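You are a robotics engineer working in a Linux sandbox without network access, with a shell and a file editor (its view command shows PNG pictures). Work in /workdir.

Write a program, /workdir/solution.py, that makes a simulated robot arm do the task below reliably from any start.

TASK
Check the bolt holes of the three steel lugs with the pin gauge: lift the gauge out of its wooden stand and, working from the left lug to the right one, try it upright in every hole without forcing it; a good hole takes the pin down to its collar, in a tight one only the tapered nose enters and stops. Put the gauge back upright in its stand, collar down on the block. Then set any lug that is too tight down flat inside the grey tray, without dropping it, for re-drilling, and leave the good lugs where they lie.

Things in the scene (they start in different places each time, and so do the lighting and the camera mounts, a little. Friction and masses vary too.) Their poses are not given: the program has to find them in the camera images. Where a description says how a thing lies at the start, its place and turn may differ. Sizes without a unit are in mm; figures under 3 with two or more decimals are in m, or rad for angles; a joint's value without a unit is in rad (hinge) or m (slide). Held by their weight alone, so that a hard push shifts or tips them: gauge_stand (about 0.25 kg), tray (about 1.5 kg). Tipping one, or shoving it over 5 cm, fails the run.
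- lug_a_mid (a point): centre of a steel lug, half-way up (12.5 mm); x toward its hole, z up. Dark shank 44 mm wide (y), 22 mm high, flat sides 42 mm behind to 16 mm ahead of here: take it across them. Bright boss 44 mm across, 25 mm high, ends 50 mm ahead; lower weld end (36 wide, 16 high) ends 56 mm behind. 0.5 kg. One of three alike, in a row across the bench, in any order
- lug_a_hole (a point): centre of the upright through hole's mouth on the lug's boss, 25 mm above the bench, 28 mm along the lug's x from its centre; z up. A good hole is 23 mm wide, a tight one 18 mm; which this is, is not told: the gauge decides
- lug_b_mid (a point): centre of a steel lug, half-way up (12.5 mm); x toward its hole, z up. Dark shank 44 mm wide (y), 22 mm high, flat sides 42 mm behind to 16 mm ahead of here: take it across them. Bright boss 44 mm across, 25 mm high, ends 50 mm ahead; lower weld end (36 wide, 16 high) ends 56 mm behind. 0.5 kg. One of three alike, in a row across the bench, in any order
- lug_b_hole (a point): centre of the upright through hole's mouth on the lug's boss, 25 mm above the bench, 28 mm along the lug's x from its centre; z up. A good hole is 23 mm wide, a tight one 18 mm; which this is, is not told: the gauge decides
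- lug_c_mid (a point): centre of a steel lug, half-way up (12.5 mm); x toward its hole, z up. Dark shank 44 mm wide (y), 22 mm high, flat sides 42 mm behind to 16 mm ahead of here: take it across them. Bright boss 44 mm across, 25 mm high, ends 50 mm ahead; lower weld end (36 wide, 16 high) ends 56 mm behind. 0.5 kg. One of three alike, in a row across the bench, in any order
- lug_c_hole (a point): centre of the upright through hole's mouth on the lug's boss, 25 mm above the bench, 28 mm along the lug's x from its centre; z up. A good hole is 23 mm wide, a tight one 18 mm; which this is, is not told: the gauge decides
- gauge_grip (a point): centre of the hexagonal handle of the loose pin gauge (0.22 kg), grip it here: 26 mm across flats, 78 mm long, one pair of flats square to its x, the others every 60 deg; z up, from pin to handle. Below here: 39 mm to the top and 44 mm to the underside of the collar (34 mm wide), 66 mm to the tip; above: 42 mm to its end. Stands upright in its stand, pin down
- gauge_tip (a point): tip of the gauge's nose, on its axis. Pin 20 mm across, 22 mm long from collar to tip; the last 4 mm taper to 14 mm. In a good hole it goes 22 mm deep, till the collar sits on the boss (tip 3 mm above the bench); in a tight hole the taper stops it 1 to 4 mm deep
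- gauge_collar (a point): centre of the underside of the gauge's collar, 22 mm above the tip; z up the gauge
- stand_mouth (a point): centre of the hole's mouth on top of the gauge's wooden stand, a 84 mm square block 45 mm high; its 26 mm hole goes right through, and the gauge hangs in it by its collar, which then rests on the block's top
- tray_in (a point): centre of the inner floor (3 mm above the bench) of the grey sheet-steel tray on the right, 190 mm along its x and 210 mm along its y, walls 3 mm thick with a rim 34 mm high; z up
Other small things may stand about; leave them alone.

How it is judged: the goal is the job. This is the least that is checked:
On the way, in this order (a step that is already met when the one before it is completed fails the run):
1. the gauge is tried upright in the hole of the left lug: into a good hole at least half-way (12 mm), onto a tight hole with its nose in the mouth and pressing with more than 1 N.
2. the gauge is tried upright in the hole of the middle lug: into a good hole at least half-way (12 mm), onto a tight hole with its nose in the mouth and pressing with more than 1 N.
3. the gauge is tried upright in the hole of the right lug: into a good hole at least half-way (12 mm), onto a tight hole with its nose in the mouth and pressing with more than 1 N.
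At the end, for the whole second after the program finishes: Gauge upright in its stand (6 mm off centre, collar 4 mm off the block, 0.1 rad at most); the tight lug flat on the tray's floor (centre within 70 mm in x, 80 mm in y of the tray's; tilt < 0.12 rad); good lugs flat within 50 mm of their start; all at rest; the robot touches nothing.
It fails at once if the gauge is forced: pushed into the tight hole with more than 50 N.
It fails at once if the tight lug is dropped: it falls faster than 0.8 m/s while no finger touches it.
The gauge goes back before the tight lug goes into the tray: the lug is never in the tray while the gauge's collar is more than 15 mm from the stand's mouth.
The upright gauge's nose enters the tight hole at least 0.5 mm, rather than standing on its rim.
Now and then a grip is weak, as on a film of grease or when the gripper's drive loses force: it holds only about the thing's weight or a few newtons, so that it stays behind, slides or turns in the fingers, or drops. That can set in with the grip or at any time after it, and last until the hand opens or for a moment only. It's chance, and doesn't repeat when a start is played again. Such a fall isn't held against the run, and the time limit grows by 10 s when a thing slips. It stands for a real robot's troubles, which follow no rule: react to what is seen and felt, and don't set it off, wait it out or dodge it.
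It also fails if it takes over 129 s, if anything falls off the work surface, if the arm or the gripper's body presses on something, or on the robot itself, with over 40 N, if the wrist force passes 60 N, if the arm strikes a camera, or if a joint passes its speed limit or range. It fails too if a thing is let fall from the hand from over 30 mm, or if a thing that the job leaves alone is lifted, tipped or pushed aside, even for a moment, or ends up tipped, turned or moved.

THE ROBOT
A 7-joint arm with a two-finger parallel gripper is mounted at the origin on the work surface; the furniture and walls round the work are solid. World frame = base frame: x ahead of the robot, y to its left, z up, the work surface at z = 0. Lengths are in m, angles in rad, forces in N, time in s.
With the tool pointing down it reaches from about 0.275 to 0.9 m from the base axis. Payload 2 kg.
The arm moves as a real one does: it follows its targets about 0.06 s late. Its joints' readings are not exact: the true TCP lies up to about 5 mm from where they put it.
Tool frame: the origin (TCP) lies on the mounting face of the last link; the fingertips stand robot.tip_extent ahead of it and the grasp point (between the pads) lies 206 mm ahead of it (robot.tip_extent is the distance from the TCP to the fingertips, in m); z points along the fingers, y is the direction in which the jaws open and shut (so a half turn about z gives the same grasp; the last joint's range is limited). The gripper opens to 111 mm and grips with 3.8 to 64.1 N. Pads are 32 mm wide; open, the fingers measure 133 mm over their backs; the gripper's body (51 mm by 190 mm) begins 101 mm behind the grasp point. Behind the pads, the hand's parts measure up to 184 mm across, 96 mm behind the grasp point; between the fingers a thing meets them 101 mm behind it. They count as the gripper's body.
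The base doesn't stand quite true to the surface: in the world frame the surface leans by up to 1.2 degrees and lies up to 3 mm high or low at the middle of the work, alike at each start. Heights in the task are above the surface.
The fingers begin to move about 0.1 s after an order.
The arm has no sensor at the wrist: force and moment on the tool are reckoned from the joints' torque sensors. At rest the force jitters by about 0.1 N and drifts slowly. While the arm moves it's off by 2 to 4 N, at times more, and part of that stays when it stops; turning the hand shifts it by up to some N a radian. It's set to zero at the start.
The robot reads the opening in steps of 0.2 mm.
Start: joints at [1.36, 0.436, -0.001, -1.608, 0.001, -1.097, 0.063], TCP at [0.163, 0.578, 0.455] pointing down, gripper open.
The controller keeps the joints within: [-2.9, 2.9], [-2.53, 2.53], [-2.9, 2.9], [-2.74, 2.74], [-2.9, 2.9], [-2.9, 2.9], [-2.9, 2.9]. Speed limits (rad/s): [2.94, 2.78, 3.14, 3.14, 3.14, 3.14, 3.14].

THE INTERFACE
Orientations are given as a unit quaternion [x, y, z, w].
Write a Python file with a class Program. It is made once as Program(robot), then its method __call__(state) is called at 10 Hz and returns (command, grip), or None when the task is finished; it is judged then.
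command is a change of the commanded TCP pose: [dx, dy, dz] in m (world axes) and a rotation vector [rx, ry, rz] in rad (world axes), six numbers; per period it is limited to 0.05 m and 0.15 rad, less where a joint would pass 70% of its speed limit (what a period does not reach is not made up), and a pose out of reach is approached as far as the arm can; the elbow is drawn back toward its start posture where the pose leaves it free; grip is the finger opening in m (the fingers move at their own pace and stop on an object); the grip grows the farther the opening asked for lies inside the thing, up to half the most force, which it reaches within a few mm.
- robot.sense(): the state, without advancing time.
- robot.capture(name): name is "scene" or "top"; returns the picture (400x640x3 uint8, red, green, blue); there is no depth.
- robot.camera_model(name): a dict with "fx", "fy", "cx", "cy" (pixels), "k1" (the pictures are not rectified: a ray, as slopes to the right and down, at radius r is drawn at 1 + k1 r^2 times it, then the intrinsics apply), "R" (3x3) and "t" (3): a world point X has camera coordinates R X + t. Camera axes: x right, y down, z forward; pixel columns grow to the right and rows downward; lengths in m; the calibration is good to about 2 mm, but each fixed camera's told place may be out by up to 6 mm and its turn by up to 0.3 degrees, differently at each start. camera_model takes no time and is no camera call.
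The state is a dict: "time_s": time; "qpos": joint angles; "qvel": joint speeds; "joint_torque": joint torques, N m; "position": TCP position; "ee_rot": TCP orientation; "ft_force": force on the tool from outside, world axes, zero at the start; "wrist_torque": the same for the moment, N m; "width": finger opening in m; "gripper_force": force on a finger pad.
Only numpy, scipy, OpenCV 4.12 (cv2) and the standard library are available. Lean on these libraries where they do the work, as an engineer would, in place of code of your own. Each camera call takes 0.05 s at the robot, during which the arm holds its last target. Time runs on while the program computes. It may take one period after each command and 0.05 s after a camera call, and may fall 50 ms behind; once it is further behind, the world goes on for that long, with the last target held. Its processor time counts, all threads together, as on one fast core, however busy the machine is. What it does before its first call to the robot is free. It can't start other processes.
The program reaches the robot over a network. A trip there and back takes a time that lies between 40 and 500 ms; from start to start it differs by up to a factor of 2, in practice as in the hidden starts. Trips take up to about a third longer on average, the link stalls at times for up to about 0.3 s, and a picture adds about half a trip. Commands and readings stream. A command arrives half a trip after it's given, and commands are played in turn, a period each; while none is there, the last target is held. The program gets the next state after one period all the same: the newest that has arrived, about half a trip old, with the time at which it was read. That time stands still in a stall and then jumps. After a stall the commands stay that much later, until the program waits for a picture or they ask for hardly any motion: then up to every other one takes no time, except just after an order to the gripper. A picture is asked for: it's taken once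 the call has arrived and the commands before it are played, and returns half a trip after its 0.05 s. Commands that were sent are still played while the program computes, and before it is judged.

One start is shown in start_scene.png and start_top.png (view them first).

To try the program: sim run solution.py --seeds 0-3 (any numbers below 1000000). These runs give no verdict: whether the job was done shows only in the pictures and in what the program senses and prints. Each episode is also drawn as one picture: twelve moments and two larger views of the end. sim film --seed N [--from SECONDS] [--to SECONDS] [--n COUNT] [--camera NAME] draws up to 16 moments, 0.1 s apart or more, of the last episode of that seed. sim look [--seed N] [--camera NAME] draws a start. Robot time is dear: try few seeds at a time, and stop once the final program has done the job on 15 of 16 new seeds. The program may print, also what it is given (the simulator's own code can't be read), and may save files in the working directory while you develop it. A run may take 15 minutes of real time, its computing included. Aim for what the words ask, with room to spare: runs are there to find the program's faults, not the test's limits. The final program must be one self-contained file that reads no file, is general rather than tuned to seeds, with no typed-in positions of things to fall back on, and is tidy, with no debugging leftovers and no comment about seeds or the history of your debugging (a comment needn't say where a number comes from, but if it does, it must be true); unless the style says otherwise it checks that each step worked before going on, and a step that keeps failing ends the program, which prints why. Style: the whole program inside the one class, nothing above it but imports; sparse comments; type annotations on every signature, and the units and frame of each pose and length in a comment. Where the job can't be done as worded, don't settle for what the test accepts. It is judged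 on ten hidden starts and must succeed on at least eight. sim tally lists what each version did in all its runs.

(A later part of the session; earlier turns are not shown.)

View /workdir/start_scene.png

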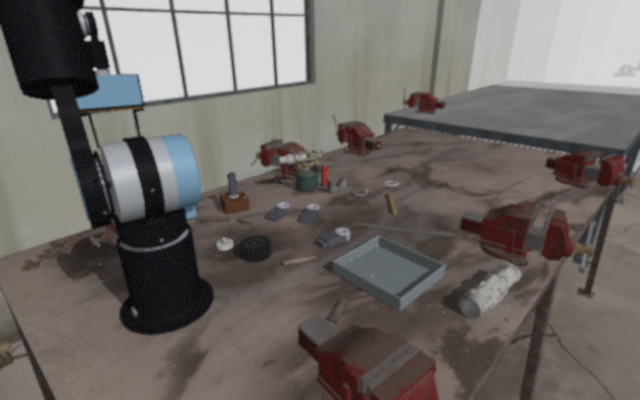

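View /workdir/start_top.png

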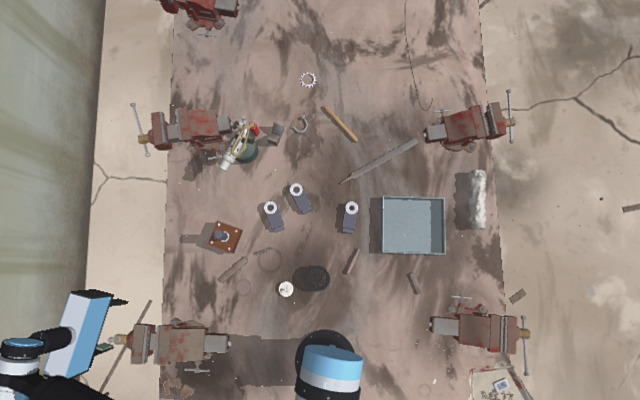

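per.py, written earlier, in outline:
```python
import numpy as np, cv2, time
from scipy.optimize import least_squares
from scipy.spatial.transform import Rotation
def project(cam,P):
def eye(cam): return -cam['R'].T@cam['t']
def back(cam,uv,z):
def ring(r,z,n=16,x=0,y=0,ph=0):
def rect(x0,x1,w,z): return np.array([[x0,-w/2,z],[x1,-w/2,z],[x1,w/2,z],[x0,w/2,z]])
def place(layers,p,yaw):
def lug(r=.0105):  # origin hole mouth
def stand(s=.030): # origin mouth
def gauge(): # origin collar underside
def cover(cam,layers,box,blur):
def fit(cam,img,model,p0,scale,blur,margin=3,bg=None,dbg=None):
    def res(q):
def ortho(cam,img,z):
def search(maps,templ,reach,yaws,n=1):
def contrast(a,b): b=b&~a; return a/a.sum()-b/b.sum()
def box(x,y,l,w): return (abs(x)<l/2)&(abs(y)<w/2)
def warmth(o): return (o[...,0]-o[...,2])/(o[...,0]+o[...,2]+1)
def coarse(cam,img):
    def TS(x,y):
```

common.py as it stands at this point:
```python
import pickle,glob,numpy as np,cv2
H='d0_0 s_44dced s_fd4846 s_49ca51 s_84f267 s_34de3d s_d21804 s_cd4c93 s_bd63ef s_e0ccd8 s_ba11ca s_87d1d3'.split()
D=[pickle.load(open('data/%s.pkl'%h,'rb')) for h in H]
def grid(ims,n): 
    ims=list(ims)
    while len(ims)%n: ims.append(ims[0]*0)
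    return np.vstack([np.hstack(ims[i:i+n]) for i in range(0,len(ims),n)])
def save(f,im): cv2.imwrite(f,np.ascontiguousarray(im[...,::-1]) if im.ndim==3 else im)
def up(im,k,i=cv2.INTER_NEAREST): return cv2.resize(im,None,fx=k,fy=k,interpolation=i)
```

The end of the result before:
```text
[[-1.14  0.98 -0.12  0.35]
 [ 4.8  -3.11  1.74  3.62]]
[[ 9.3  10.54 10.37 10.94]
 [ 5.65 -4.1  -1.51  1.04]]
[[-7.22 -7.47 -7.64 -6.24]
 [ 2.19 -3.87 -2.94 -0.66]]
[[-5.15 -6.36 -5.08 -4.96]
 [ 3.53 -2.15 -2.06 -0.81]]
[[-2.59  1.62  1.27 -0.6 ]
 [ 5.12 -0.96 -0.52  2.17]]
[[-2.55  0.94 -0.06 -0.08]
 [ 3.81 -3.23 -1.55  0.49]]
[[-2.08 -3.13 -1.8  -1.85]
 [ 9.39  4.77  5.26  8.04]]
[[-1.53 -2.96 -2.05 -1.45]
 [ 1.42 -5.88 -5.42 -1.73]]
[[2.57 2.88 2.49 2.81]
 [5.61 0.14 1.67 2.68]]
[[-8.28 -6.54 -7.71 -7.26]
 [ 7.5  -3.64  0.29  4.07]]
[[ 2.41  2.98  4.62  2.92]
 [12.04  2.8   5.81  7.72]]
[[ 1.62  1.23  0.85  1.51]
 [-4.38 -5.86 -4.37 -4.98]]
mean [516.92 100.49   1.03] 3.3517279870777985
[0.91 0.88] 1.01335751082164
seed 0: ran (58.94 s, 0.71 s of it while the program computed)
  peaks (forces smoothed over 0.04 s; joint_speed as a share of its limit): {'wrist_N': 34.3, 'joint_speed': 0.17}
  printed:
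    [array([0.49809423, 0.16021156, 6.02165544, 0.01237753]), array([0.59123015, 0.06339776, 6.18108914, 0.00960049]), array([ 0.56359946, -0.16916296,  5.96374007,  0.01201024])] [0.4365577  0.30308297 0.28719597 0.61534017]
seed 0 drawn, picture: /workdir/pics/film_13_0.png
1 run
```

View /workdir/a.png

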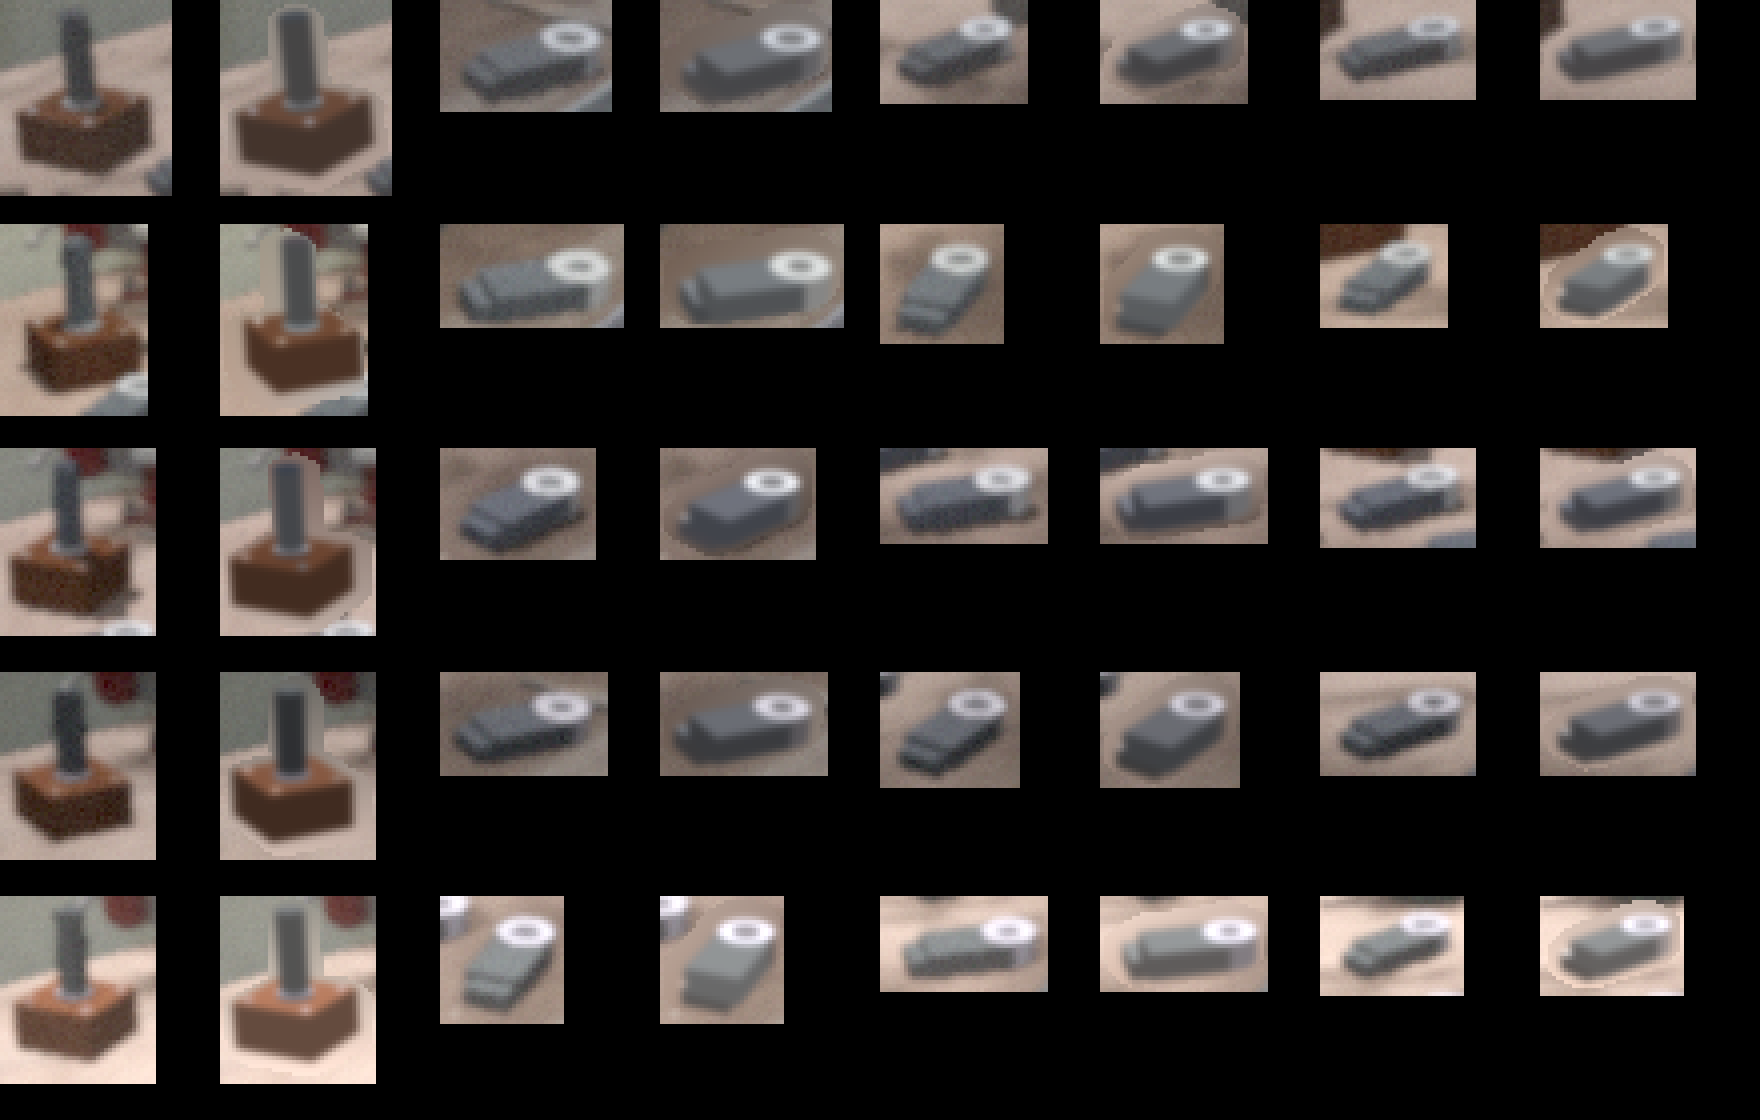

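```bash
cd /workdir; cat > v1.py <<'E'
from per import *; from common import *
np.set_printoptions(precision=1,suppress=True,linewidth=190)
log,pics,cams,info=pickle.load(open('exp1.pkl','rb'))
for i,(tag,st,p,g) in enumerate(log):
    if (tag in('close','lift') and i%2==0) or (tag.startswith('touch') and (i%3==0 or st['ft_force'][2]>2)) or i%6==0:
        print(tag,round(st['time_s'],2),'z%.1f'%((p[2]-.206)*1e3),(st['position']-p)*1e3,st['ft_force'],st['wrist_torque']*100,round(st['width']*1e3,1),round(st['gripper_force'],1))
T=[];U=[]
for tag,n,im,st,p,R in pics:
    u,v=project(cams[n],p-[0,0,.24]).astype(int)
    if tag and n=='scene': T.append(up((im[v-35:v+35,u-35:u+35]*1.7).clip(0,255).astype(np.uint8),6))
    if tag and n=='top': U.append(im)
save('a.png',grid(T,4)); save('b.png',grid(U,3))
E
python3 v1.py
```

View /workdir/a.png

View /workdir/b.png

View /workdir/pics/film_13_0.png

```text
go 0.0 z248.8 [-1.2  1.2  0.2] [0. 0. 0.] [-0.3 -0.2 -0.5] 111.2 0.0
go 2.27 z239.5 [-51.4  51.6   8.9] [-2.7  0.8 -0.2] [11.4 43.3  2.7] 88.8 0.0
go 2.92 z221.3 [-84.7  84.9  16.1] [ 2.7 -0.7 -1.5] [  1.2 -34.1  -9.9] 70.0 0.0
go 3.49 z205.1 [-87.3  87.   16.7] [ 0.6  0.1 -1.1] [ -4.5 -10.9  -1.3] 70.0 0.0
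go 4.09 z194.5 [-26.3  24.2  11.2] [ 3.9 -1.1 -1. ] [-23.8 -66.6 -12.9] 70.0 0.0
go 4.66 z89.0 [  0.4   0.6 108.5] [ 3.5 -2.6  0.5] [-48.2 -61.4 -10.4] 70.0 0.0
go 5.26 z89.0 [-0.5  0.1 -1.3] [ 4.5 -3.5 -1.2] [-58.1 -77.7 -13.9] 70.0 0.0
close 6.65 z89.0 [ 0.  -0.1  0.4] [ 4.9 -2.6 -1.5] [-49.3 -88.  -18.6] 70.0 0.0
close 6.92 z89.0 [ 0.1 -0.1  0.4] [ 4.4 -2.5 -1.5] [-47.2 -79.6 -15.3] 70.0 0.0
close 7.12 z89.0 [ 0.  -0.2  0.6] [ 4.1 -2.2 -1.2] [-40.2 -72.  -14.1] 58.2 0.0
close 7.3 z89.0 [-0.1  0.1  0.6] [ 4.9 -2.2 -0.7] [-42.5 -84.4 -19.1] 28.6 32.0
close 7.51 z89.0 [-0.   0.   0.6] [ 4.5 -1.9  0.7] [-37.3 -73.8 -20.3] 28.6 32.0
close 7.67 z89.0 [ 0.  -0.1  0.6] [ 4.8 -1.5  0.9] [-29.1 -76.2 -21.9] 28.6 32.0
close 7.92 z89.0 [ 0.1 -0.1  0.6] [ 5.  -1.1  2.4] [-25.8 -78.8 -25.4] 28.6 32.0
close 8.1 z89.0 [ 0.1 -0.1  0.5] [ 5.1 -1.   3.4] [-25.3 -78.3 -25.2] 28.6 32.0
close 8.32 z89.0 [ 0.1 -0.1  0.5] [ 5.  -1.2  3.4] [-27.7 -75.2 -24.2] 28.6 32.0
close 8.47 z89.0 [ 0.1 -0.1  0.5] [ 4.9 -1.4  3.5] [-26.8 -76.6 -26.4] 28.6 32.0
lift 9.31 z96.5 [ 0.1 -0.1 -6.9] [ 4.7 -1.5  3.4] [-24.1 -71.9 -23.1] 28.6 32.0
lift 9.53 z114.5 [  0.1  -0.1 -25. ] [ 4.9 -1.5  3.1] [-24.3 -72.6 -22.1] 28.6 32.0
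lift 9.73 z132.5 [ -0.1  -0.3 -42.2] [ 5.7 -3.  -3.8] [ -59.2 -101.4  -21.3] 28.6 32.0
lift 9.94 z140.0 [ -0.7  -0.7 -40.2] [ 4.5 -3.1 -3.8] [-57.3 -79.6 -14.2] 28.6 32.0
lift 10.13 z140.0 [  0.1  -0.2 -19.7] [ 6.6 -2.3 -3.2] [ -39.  -111.6  -24.4] 28.6 32.0
lift 10.35 z140.0 [ 0.  -0.  -2.3] [ 3.7 -3.1 -2.5] [-53.1 -62.7 -10.6] 28.6 32.0
hover0 11.91 z140.0 [-21.2  49.2   0.4] [ 4.3 -2.1 -3.6] [-41.  -79.6 -16.3] 28.6 32.0
hover0 12.51 z140.0 [-33.5  77.9   0.1] [ 4.5 -1.5 -3.1] [-31.7 -78.3 -16.8] 28.6 32.0
hover0 14.37 z130.2 [ 0.1 -0.1 10.2] [ 3.3 -2.4 -2.7] [-44.7 -60.9 -10.3] 28.6 32.0
hover0 14.96 z101.0 [ 0.1 -0.2 22. ] [ 3.9 -1.5 -2.3] [-28.4 -67.6 -15.1] 28.6 32.0
touch0 15.26 z101.0 [-0.2 -0.3 -1. ] [ 4.4 -3.  -3. ] [-50.4 -79.  -15.4] 28.6 32.0
touch0 16.14 z101.0 [ 0.  -0.1  0.5] [ 4.6 -2.  -3.4] [-40.7 -82.1 -16.2] 28.6 32.0
touch0 16.4 z100.6 [ 0.  -0.1  0.9] [ 3.9 -2.3 -3.5] [-44.3 -72.6 -14. ] 28.6 32.0
touch0 16.75 z99.4 [ 0.  -0.1  1.8] [ 4.4 -1.4 -3.9] [-35.4 -82.1 -18. ] 28.6 32.0
touch0 17.04 z98.2 [ 0.  -0.1  3. ] [ 4.6 -2.5 -2.9] [-45.  -86.6 -17.3] 28.6 32.0
touch0 17.32 z97.0 [ 0.  -0.1  3.5] [ 4.5 -2.9 -3.3] [-53.3 -77.5 -14.2] 28.6 32.0
touch0 17.63 z95.8 [ 0.  -0.1  2.7] [ 3.1 -4.  -5.4] [-83.7 -59.5  -6.7] 28.6 32.0
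touch0 17.93 z94.6 [ 0.  -0.1  2.8] [ 3.6 -2.5 -4. ] [-50.4 -66.4 -12.8] 28.6 32.0
touch0 18.24 z93.4 [ 0.  -0.1  2.7] [ 3.8 -2.8 -3.3] [-50.7 -66.  -11.6] 28.6 32.0
touch0 18.55 z92.2 [ 0.  -0.1  2.6] [ 4.9 -3.2 -1.8] [-54.9 -82.3 -16.1] 28.6 32.0
touch0 18.77 z91.0 [ 0.  -0.1  3. ] [ 4.  -2.5 -3. ] [-47.3 -73.1 -15.3] 28.6 32.0
touch0 19.13 z89.8 [ 0.  -0.1  2.7] [ 5.8 -3.1 -2.9] [ -57.3 -100.   -20.3] 28.6 32.0
touch0 19.45 z88.6 [ 0.  -0.1  2.6] [ 4.5 -2.7 -3.3] [-50.  -84.1 -16.2] 28.6 32.0
touch0 19.7 z87.4 [ 0.  -0.1  2.8] [ 5.2 -1.8 -2. ] [-27.6 -85.9 -18.7] 28.6 32.0
touch0 20.02 z86.2 [ 0.  -0.1  2.8] [ 4.9 -1.5 -1.7] [-24.9 -86.9 -18.5] 28.6 32.0
touch0 20.32 z85.0 [ 0.  -0.1  2.8] [ 4.8 -2.1 -2.3] [-36.3 -82.2 -17.4] 28.6 32.0
touch0 20.65 z83.8 [ 0.  -0.1  2.7] [ 6.2 -2.6 -3.1] [ -51.1 -109.8  -21.6] 28.6 32.0
touch0 20.95 z82.6 [ 0.  -0.1  2.7] [ 4.7 -2.  -3. ] [-41.  -81.9 -16.8] 28.6 32.0
touch0 21.24 z81.4 [ 0.  -0.1  2.7] [ 4.2 -2.4 -1.4] [-35.8 -72.7 -15.9] 28.6 32.0
touch0 21.52 z80.2 [ 0.  -0.1  2.8] [ 4.4 -1.1 -2.4] [-18.1 -77.6 -17.2] 28.6 32.0
touch0 21.82 z79.0 [ 0.  -0.1  2.8] [ 5.2 -1.  -2.8] [-18.3 -90.9 -22.1] 28.6 32.0
touch0 22.14 z77.8 [ 0.  -0.1  2.7] [ 4.6 -1.8 -2.5] [-32.8 -79.9 -16.3] 28.6 32.0
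touch0 22.41 z76.6 [ 0.  -0.1  2.9] [ 5.  -1.2 -2.5] [-23.4 -81.9 -20.1] 28.6 32.0
touch0 22.75 z75.4 [ 0.1 -0.1  3. ] [ 5.3 -2.  -3.8] [-40.3 -92.2 -18.9] 28.6 32.0
touch0 22.99 z74.2 [ 0.  -0.1  3.1] [ 5.  -2.6 -2. ] [-45.2 -87.  -17.4] 28.6 32.0
touch0 23.33 z73.0 [ 0.  -0.1  3. ] [ 4.4 -2.2 -2.6] [-41.5 -77.1 -15.9] 28.6 32.0
touch0 23.64 z71.8 [ 0.  -0.1  2.9] [ 4.1 -3.6 -2.4] [-62.6 -72.5 -12.5] 28.6 32.0
touch0 23.95 z70.6 [ 0.  -0.1  2.9] [ 4.2 -2.6 -3.5] [-48.6 -73.2 -12.3] 28.6 32.0
touch0 24.06 z69.4 [ 0.  -0.1  3.6] [ 4.7 -3.1 -4.5] [-62.  -86.7 -14.4] 28.6 32.0
touch0 24.49 z68.2 [ 0.  -0.1  3.2] [ 4.4 -3.3 -2.5] [-59.1 -74.5 -12.3] 28.6 32.0
touch0 24.84 z67.0 [ 0.  -0.1  3.1] [ 3.7 -2.1 -2.1] [-38.6 -62.  -12.1] 28.6 32.0
touch0 25.15 z65.8 [ 0.  -0.1  3.1] [ 4.3 -2.3 -3.4] [-41.9 -75.3 -15.5] 28.6 32.0
touch0 25.33 z65.4 [ 0.1 -0.1  3. ] [ 2.7 -2.1  5.1] [-47.2 -41.  -12.1] 28.6 32.0
touch0 25.43 z65.4 [ 0.1 -0.1  3. ] [ 2.5 -2.3 10.1] [-48.1 -29.2 -15.2] 28.6 32.0
touch0 25.53 z65.4 [ 0.1 -0.1  2.9] [ 1.3 -2.3 15.8] [-49.8  -4.6 -13.7] 28.6 32.0
touch0 25.65 z65.4 [ 0.2 -0.1  2.9] [ 1.  -2.5 21.6] [-49.   15.5 -13.7] 28.6 32.0
touch0 25.73 z65.4 [ 0.2 -0.1  2.8] [ 0.3 -2.5 26.7] [-45.7  33.7 -17. ] 28.6 32.0
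touch0 25.78 z65.4 [ 0.2 -0.1  2.8] [-0.  -2.2 29.3] [-45.   45.7 -15.1] 28.6 32.0
touch0 25.78 z65.4 [ 0.2 -0.1  2.8] [-0.  -2.2 29.3] [-45.   45.7 -15.1] 28.6 32.0
touch0 26.01 z65.4 [ 0.3 -0.1  2.7] [-1.3 -2.8 34.3] [-50.3  77.3 -15. ] 28.6 32.1
touch0 26.12 z65.4 [ 0.3 -0.   2.7] [-1.3 -2.7 34.3] [-49.   79.3 -13.7] 28.6 32.0
touch0 26.23 z65.4 [ 0.3 -0.   2.7] [-1.3 -2.9 34.3] [-49.5  77.3 -15.2] 28.6 32.1
up0 26.32 z66.7 [ 0.3 -0.   1.5] [-1.6 -2.8 34.3] [-50.8  79.3 -14.4] 28.6 32.0
up0 27.58 z112.4 [  0.   -0.1 -43.1] [ 4.5 -1.9 -2.6] [-32.9 -76.3 -13.3] 28.6 32.0
hover1 28.18 z140.0 [ -2.9   2.9 -18.6] [ 4.5 -3.6 -4.2] [-71.2 -80.7 -13.9] 28.6 32.0
hover1 28.78 z140.0 [-79.2  82.2   0.9] [ 4.3 -1.2 -2.6] [-19.7 -75.7 -17. ] 28.6 32.0
hover1 29.38 z140.0 [-25.4  25.1   0.3] [ 3.9 -2.1 -4.6] [-43.8 -71.9 -13.3] 28.6 32.0
hover1 31.35 z101.0 [-0.  -0.4 38. ] [ 4.9 -2.9 -2.4] [-51.1 -85.1 -17.9] 28.6 32.0
touch1 32.48 z101.0 [ 0.1 -0.1  0.5] [ 4.1 -2.3 -2.7] [-41.8 -72.3 -14.7] 28.6 32.0
touch1 32.84 z101.0 [ 0.1 -0.1  0.5] [ 3.5 -2.2 -2.6] [-43.1 -60.  -11.4] 28.6 32.0
touch1 33.14 z100.2 [ 0.  -0.1  1.1] [ 3.4 -2.1 -2.1] [-36.4 -57.3 -11.7] 28.6 32.0
touch1 33.48 z99.0 [ 0.  -0.1  2.4] [ 4.  -1.9 -1.8] [-30.6 -67.  -15.1] 28.6 32.0
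touch1 33.77 z97.8 [ 0.  -0.1  3.3] [ 4.  -1.6 -2.5] [-29.4 -68.7 -14.5] 28.6 32.0
touch1 34.03 z96.6 [ 0.  -0.1  3.1] [ 3.7 -2.8 -2.7] [-50.6 -69.7 -12.8] 28.6 32.0
touch1 34.31 z95.4 [ 0.  -0.1  2.8] [ 4.6 -2.4 -2.4] [-43.7 -82.5 -17.6] 28.6 32.0
touch1 34.63 z94.2 [ 0.  -0.1  2.7] [ 4.7 -2.3 -1.4] [-35.4 -82.4 -16.4] 28.6 32.0
touch1 34.97 z93.0 [ 0.  -0.1  2.9] [ 5.5 -2.2 -2.2] [-38.2 -92.  -21.6] 28.6 32.0
touch1 35.23 z91.8 [ 0.  -0.1  3. ] [ 4.9 -2.1 -2.7] [-43.7 -84.6 -17.5] 28.6 32.0
touch1 35.58 z90.6 [ 0.  -0.1  2.8] [ 3.9 -3.6 -2.8] [-66.  -70.9 -10.9] 28.6 32.0
touch1 35.85 z89.4 [ 0.  -0.1  2.9] [ 2.6 -3.4 -2.2] [-56.1 -44.4  -4.6] 28.6 32.0
touch1 36.16 z88.2 [ 0.  -0.1  2.9] [ 4.7 -2.7 -1. ] [-41.6 -80.4 -16.9] 28.6 32.0
touch1 36.42 z87.0 [-0.  -0.2  3. ] [ 3.5 -2.7 -2.3] [-49.4 -60.8 -12.3] 28.6 32.0
touch1 36.75 z85.8 [-0.  -0.3  3. ] [ 2.3 -3.5 -0. ] [-70.8 -34.1  -9.3] 28.6 32.0
touch1 36.88 z85.4 [ 0.  -0.3  3.2] [ 2.6 -3.5  4.4] [-67.9 -29.4 -15.6] 28.6 32.0
touch1 36.96 z85.4 [ 0.1 -0.3  3. ] [ 2.4 -3.   7.5] [-66.5 -13.  -16.2] 28.6 32.0
touch1 37.08 z85.4 [ 0.1 -0.3  2.9] [ 1.7 -3.2 10.2] [-67.8   3.2 -14.8] 28.6 32.0
touch1 37.14 z85.4 [ 0.2 -0.3  2.8] [ 1.5 -3.4 12.9] [-68.1  12.4 -15.4] 28.6 32.0
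touch1 37.23 z85.4 [ 0.2 -0.3  2.7] [ 1.  -3.8 15.2] [-71.7  23.8 -13.7] 28.6 32.0
touch1 37.38 z85.4 [ 0.3 -0.3  2.5] [ 0.8 -4.1 19.8] [-77.2  42.4 -15.8] 28.6 32.1
touch1 37.41 z85.4 [ 0.3 -0.4  2.5] [ 0.4 -3.7 20.9] [-70.3  47.3 -14.7] 28.6 32.1
touch1 37.57 z85.4 [ 0.3 -0.4  2.4] [ 0.3 -4.2 22.5] [-72.7  52.5 -14.5] 28.6 32.1
touch1 37.66 z85.4 [ 0.3 -0.4  2.4] [ 0.2 -4.3 22.8] [-75.2  56.4 -16.3] 28.6 32.1
touch1 37.74 z85.4 [ 0.3 -0.4  2.4] [-0.1 -4.2 23.1] [-75.7  56.9 -16. ] 28.6 32.1
touch1 37.84 z85.4 [ 0.3 -0.4  2.4] [ 0.2 -4.1 23.2] [-75.7  57.2 -17.2] 28.6 32.1
up1 37.97 z87.0 [ 0.3 -0.4  0.8] [-0.2 -4.2 23.1] [-74.1  61.4 -15.6] 28.6 32.1
up1 39.15 z133.6 [ -0.3  -0.1 -43.5] [ 4.4 -0.8 -2.7] [-19.  -82.3 -21. ] 28.6 32.0
hover2 39.75 z140.0 [ 4.7 38.7 -3.5] [ 4.5 -2.3 -2.2] [-43.2 -75.9 -15.5] 28.6 32.0
hover2 40.31 z140.0 [ 16.4 137.5   0.2] [ 3.9 -1.3 -3.5] [-28.4 -68.5 -12.6] 28.6 32.0
hover2 40.94 z140.0 [ 5.1 51.1  1.5] [ 3.2 -2.6 -2.5] [-43.2 -57.8 -10.6] 28.6 32.0
hover2 42.73 z120.5 [ 0.1 -0.1 19.9] [ 4.8 -2.3 -3.8] [-48.3 -88.8 -18.3] 28.6 32.0
hover2 43.33 z101.0 [-0.2 -0.1  8.8] [ 4.9 -1.5 -3.2] [-24.9 -84.  -19.4] 28.6 32.0
touch2 44.22 z101.0 [-0.  -0.1  0.5] [ 4.1 -2.7 -3.3] [-49.2 -71.1 -11.6] 28.6 32.0
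touch2 44.55 z101.0 [-0.  -0.1  0.5] [ 4.  -2.7 -3.3] [-50.6 -69.  -12.6] 28.6 32.0
touch2 44.86 z100.2 [ 0.1 -0.   1.2] [ 3.8 -3.1 -3.1] [-57.3 -68.2 -13. ] 28.6 32.0
touch2 45.08 z99.0 [ 0.1 -0.1  2.4] [ 4.1 -3.3 -3.6] [-64.6 -74.4 -13.4] 28.6 32.0
touch2 45.37 z97.8 [ 0.2 -0.1  3.5] [ 3.8 -3.  -3.8] [-60.6 -65.8 -10.9] 28.6 32.0
touch2 45.74 z96.6 [ 0.  -0.1  3.2] [ 4.1 -2.4 -2.2] [-39.3 -73.5 -15.8] 28.6 32.0
touch2 46.06 z95.4 [ 0.  -0.1  2.7] [ 4.4 -1.7 -2.5] [-32.6 -76.4 -16.1] 28.6 32.0
touch2 46.33 z94.2 [ 0.  -0.1  2.8] [ 4.  -2.4 -2.2] [-43.9 -72.9 -15.3] 28.6 32.0
touch2 46.61 z93.0 [ 0.  -0.1  2.9] [ 4.4 -2.8 -2.9] [-49.7 -74.7 -14.6] 28.6 32.0
touch2 46.96 z91.8 [ 0.  -0.1  2.7] [ 4.6 -2.7 -2.2] [-43.4 -83.3 -15.7] 28.6 32.0
touch2 47.17 z90.6 [ 0.  -0.1  3. ] [ 4.5 -1.4 -1.7] [-21.2 -79.3 -18.4] 28.6 32.0
touch2 47.55 z89.4 [ 0.  -0.1  2.7] [ 4.3 -2.2 -2.7] [-42.4 -77.9 -16.3] 28.6 32.0
touch2 47.79 z88.2 [ 0.  -0.1  2.9] [ 3.8 -3.  -2.8] [-54.1 -69.6 -12.6] 28.6 32.0
touch2 48.1 z87.0 [ 0.  -0.1  2.9] [ 4.8 -2.8 -2.8] [-51.5 -83.1 -17.2] 28.6 32.0
touch2 48.42 z85.8 [ 0.  -0.1  2.8] [ 4.3 -2.5 -2.5] [-48.6 -79.6 -16.7] 28.6 32.0
touch2 48.75 z84.6 [ 0.  -0.1  2.7] [ 5.4 -1.5 -1.6] [-27.4 -90.2 -20.8] 28.6 32.0
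touch2 49.05 z83.4 [ 0.  -0.1  2.7] [ 4.8 -1.2 -2.1] [-21.2 -80.9 -20.4] 28.6 32.0
touch2 49.33 z82.2 [ 0.  -0.2  2.8] [ 4.6 -2.2 -0.9] [-40.  -79.6 -18. ] 28.6 32.0
touch2 49.65 z81.0 [ 0.1 -0.3  2.8] [ 5.2 -3.1 -2.3] [-70.9 -96.8 -19.3] 28.6 32.0
touch2 49.92 z79.8 [ 0.1 -0.1  2.8] [ 5.9 -4.4 -1.7] [ -84.8 -103.3  -16.3] 28.6 32.0
touch2 50.25 z78.6 [ 0.1 -0.1  2.7] [ 5.8 -3.2 -1.9] [ -58.1 -104.9  -19.1] 28.6 32.0
touch2 50.52 z77.4 [ 0.1 -0.1  2.8] [ 5.7 -2.6 -3.2] [ -56.8 -105.5  -20.7] 28.6 32.0
touch2 50.73 z76.2 [ 0.  -0.   3.2] [ 5.3 -3.4 -2.8] [ -67.8 -104.   -17.2] 28.6 32.0
touch2 51.14 z75.0 [-0.  -0.2  2.7] [ 3.8 -3.8 -2.9] [-75.1 -78.   -9.4] 28.6 32.0
touch2 51.45 z73.8 [-0.  -0.2  2.7] [ 4.7 -2.  -3.2] [-46.9 -93.4 -15.7] 28.6 32.0
touch2 51.76 z72.6 [-0.  -0.2  2.7] [ 5.9 -3.1 -2.6] [ -62.1 -113.3  -20. ] 28.6 32.0
touch2 52.06 z71.4 [ 0.1 -0.1  2.7] [ 4.7 -3.9 -3.8] [-82.1 -90.6 -11.5] 28.6 32.0
touch2 52.33 z70.2 [ 0.1 -0.1  2.8] [ 5.  -4.1 -4.8] [-88.1 -99.7 -14. ] 28.6 32.0
touch2 52.62 z69.0 [ 0.1 -0.1  2.9] [ 5.5 -4.2 -4.1] [ -85.6 -106.3  -14.8] 28.6 32.0
touch2 52.93 z67.8 [ 0.  -0.   2.8] [ 5.9 -3.6 -3.3] [ -72.9 -113.7  -18.8] 28.6 32.0
touch2 53.24 z66.6 [ 0.  -0.1  2.8] [ 6.6 -2.6 -2.1] [ -47.  -120.5  -21.6] 28.6 32.0
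touch2 53.55 z65.4 [ 0.  -0.1  2.7] [ 5.6 -2.6 -1.7] [ -42.4 -102.6  -18.1] 28.6 32.0
touch2 53.85 z64.2 [ 0.  -0.2  2.7] [ 4.7 -3.6 -2.5] [-67.6 -85.6 -10.1] 28.6 32.0
touch2 54.12 z63.0 [ 0.  -0.2  2.8] [ 5.8 -3.3 -1.2] [ -54.7 -106.4  -17.8] 28.6 32.0
touch2 54.36 z62.6 [ 0.1 -0.2  2.5] [ 3.8 -2.5  4.8] [-50.1 -65.5 -13.7] 28.6 32.0
touch2 54.46 z62.6 [ 0.1 -0.2  2.4] [ 3.4 -1.6  8.3] [-30.6 -52.8 -17.1] 28.6 32.0
touch2 54.53 z62.6 [ 0.1 -0.2  2.4] [ 3.  -1.3 12.2] [-28.5 -42.8 -15.6] 28.6 32.0
touch2 54.63 z62.6 [ 0.1 -0.2  2.3] [ 2.5 -1.2 16.1] [-16.6 -27.8 -14.8] 28.6 32.0
touch2 54.72 z62.6 [ 0.1 -0.2  2.3] [ 2.  -0.6 19.5] [ -7.8 -16.3 -16. ] 28.6 32.0
touch2 54.82 z62.6 [ 0.2 -0.2  2.2] [ 1.7 -0.2 23.7] [  5.1   1.3 -16.1] 28.6 32.0
touch2 54.96 z62.6 [ 0.2 -0.2  2.2] [ 1.4 -0.1 23.7] [  5.4   0.5 -15.7] 28.6 32.0
touch2 55.06 z62.6 [ 0.2 -0.2  2.2] [ 1.2 -0.1 23.4] [  7.1   3.1 -14.1] 28.6 32.0
touch2 55.13 z62.6 [ 0.2 -0.2  2.2] [ 1.4 -0.4 23.4] [  5.1   1.4 -17. ] 28.6 32.0
touch2 55.23 z62.6 [ 0.2 -0.2  2.2] [ 1.4  0.1 23.4] [  6.2   1.7 -15.8] 28.6 32.0
up2 55.35 z63.9 [ 0.2 -0.2  0.9] [ 1.3  0.1 23.4] [  8.    2.3 -16.2] 28.6 32.0
up2 56.58 z111.3 [  0.2  -0.2 -46.3] [ 3.8 -2.1  8.5] [-36.3 -60.6 -17.2] 28.6 32.0
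end 57.21 z140.0 [  0.   -0.  -26.1] [ 3.4 -2.2 -1.9] [-37.3 -59.4 -12. ] 28.6 32.0
```

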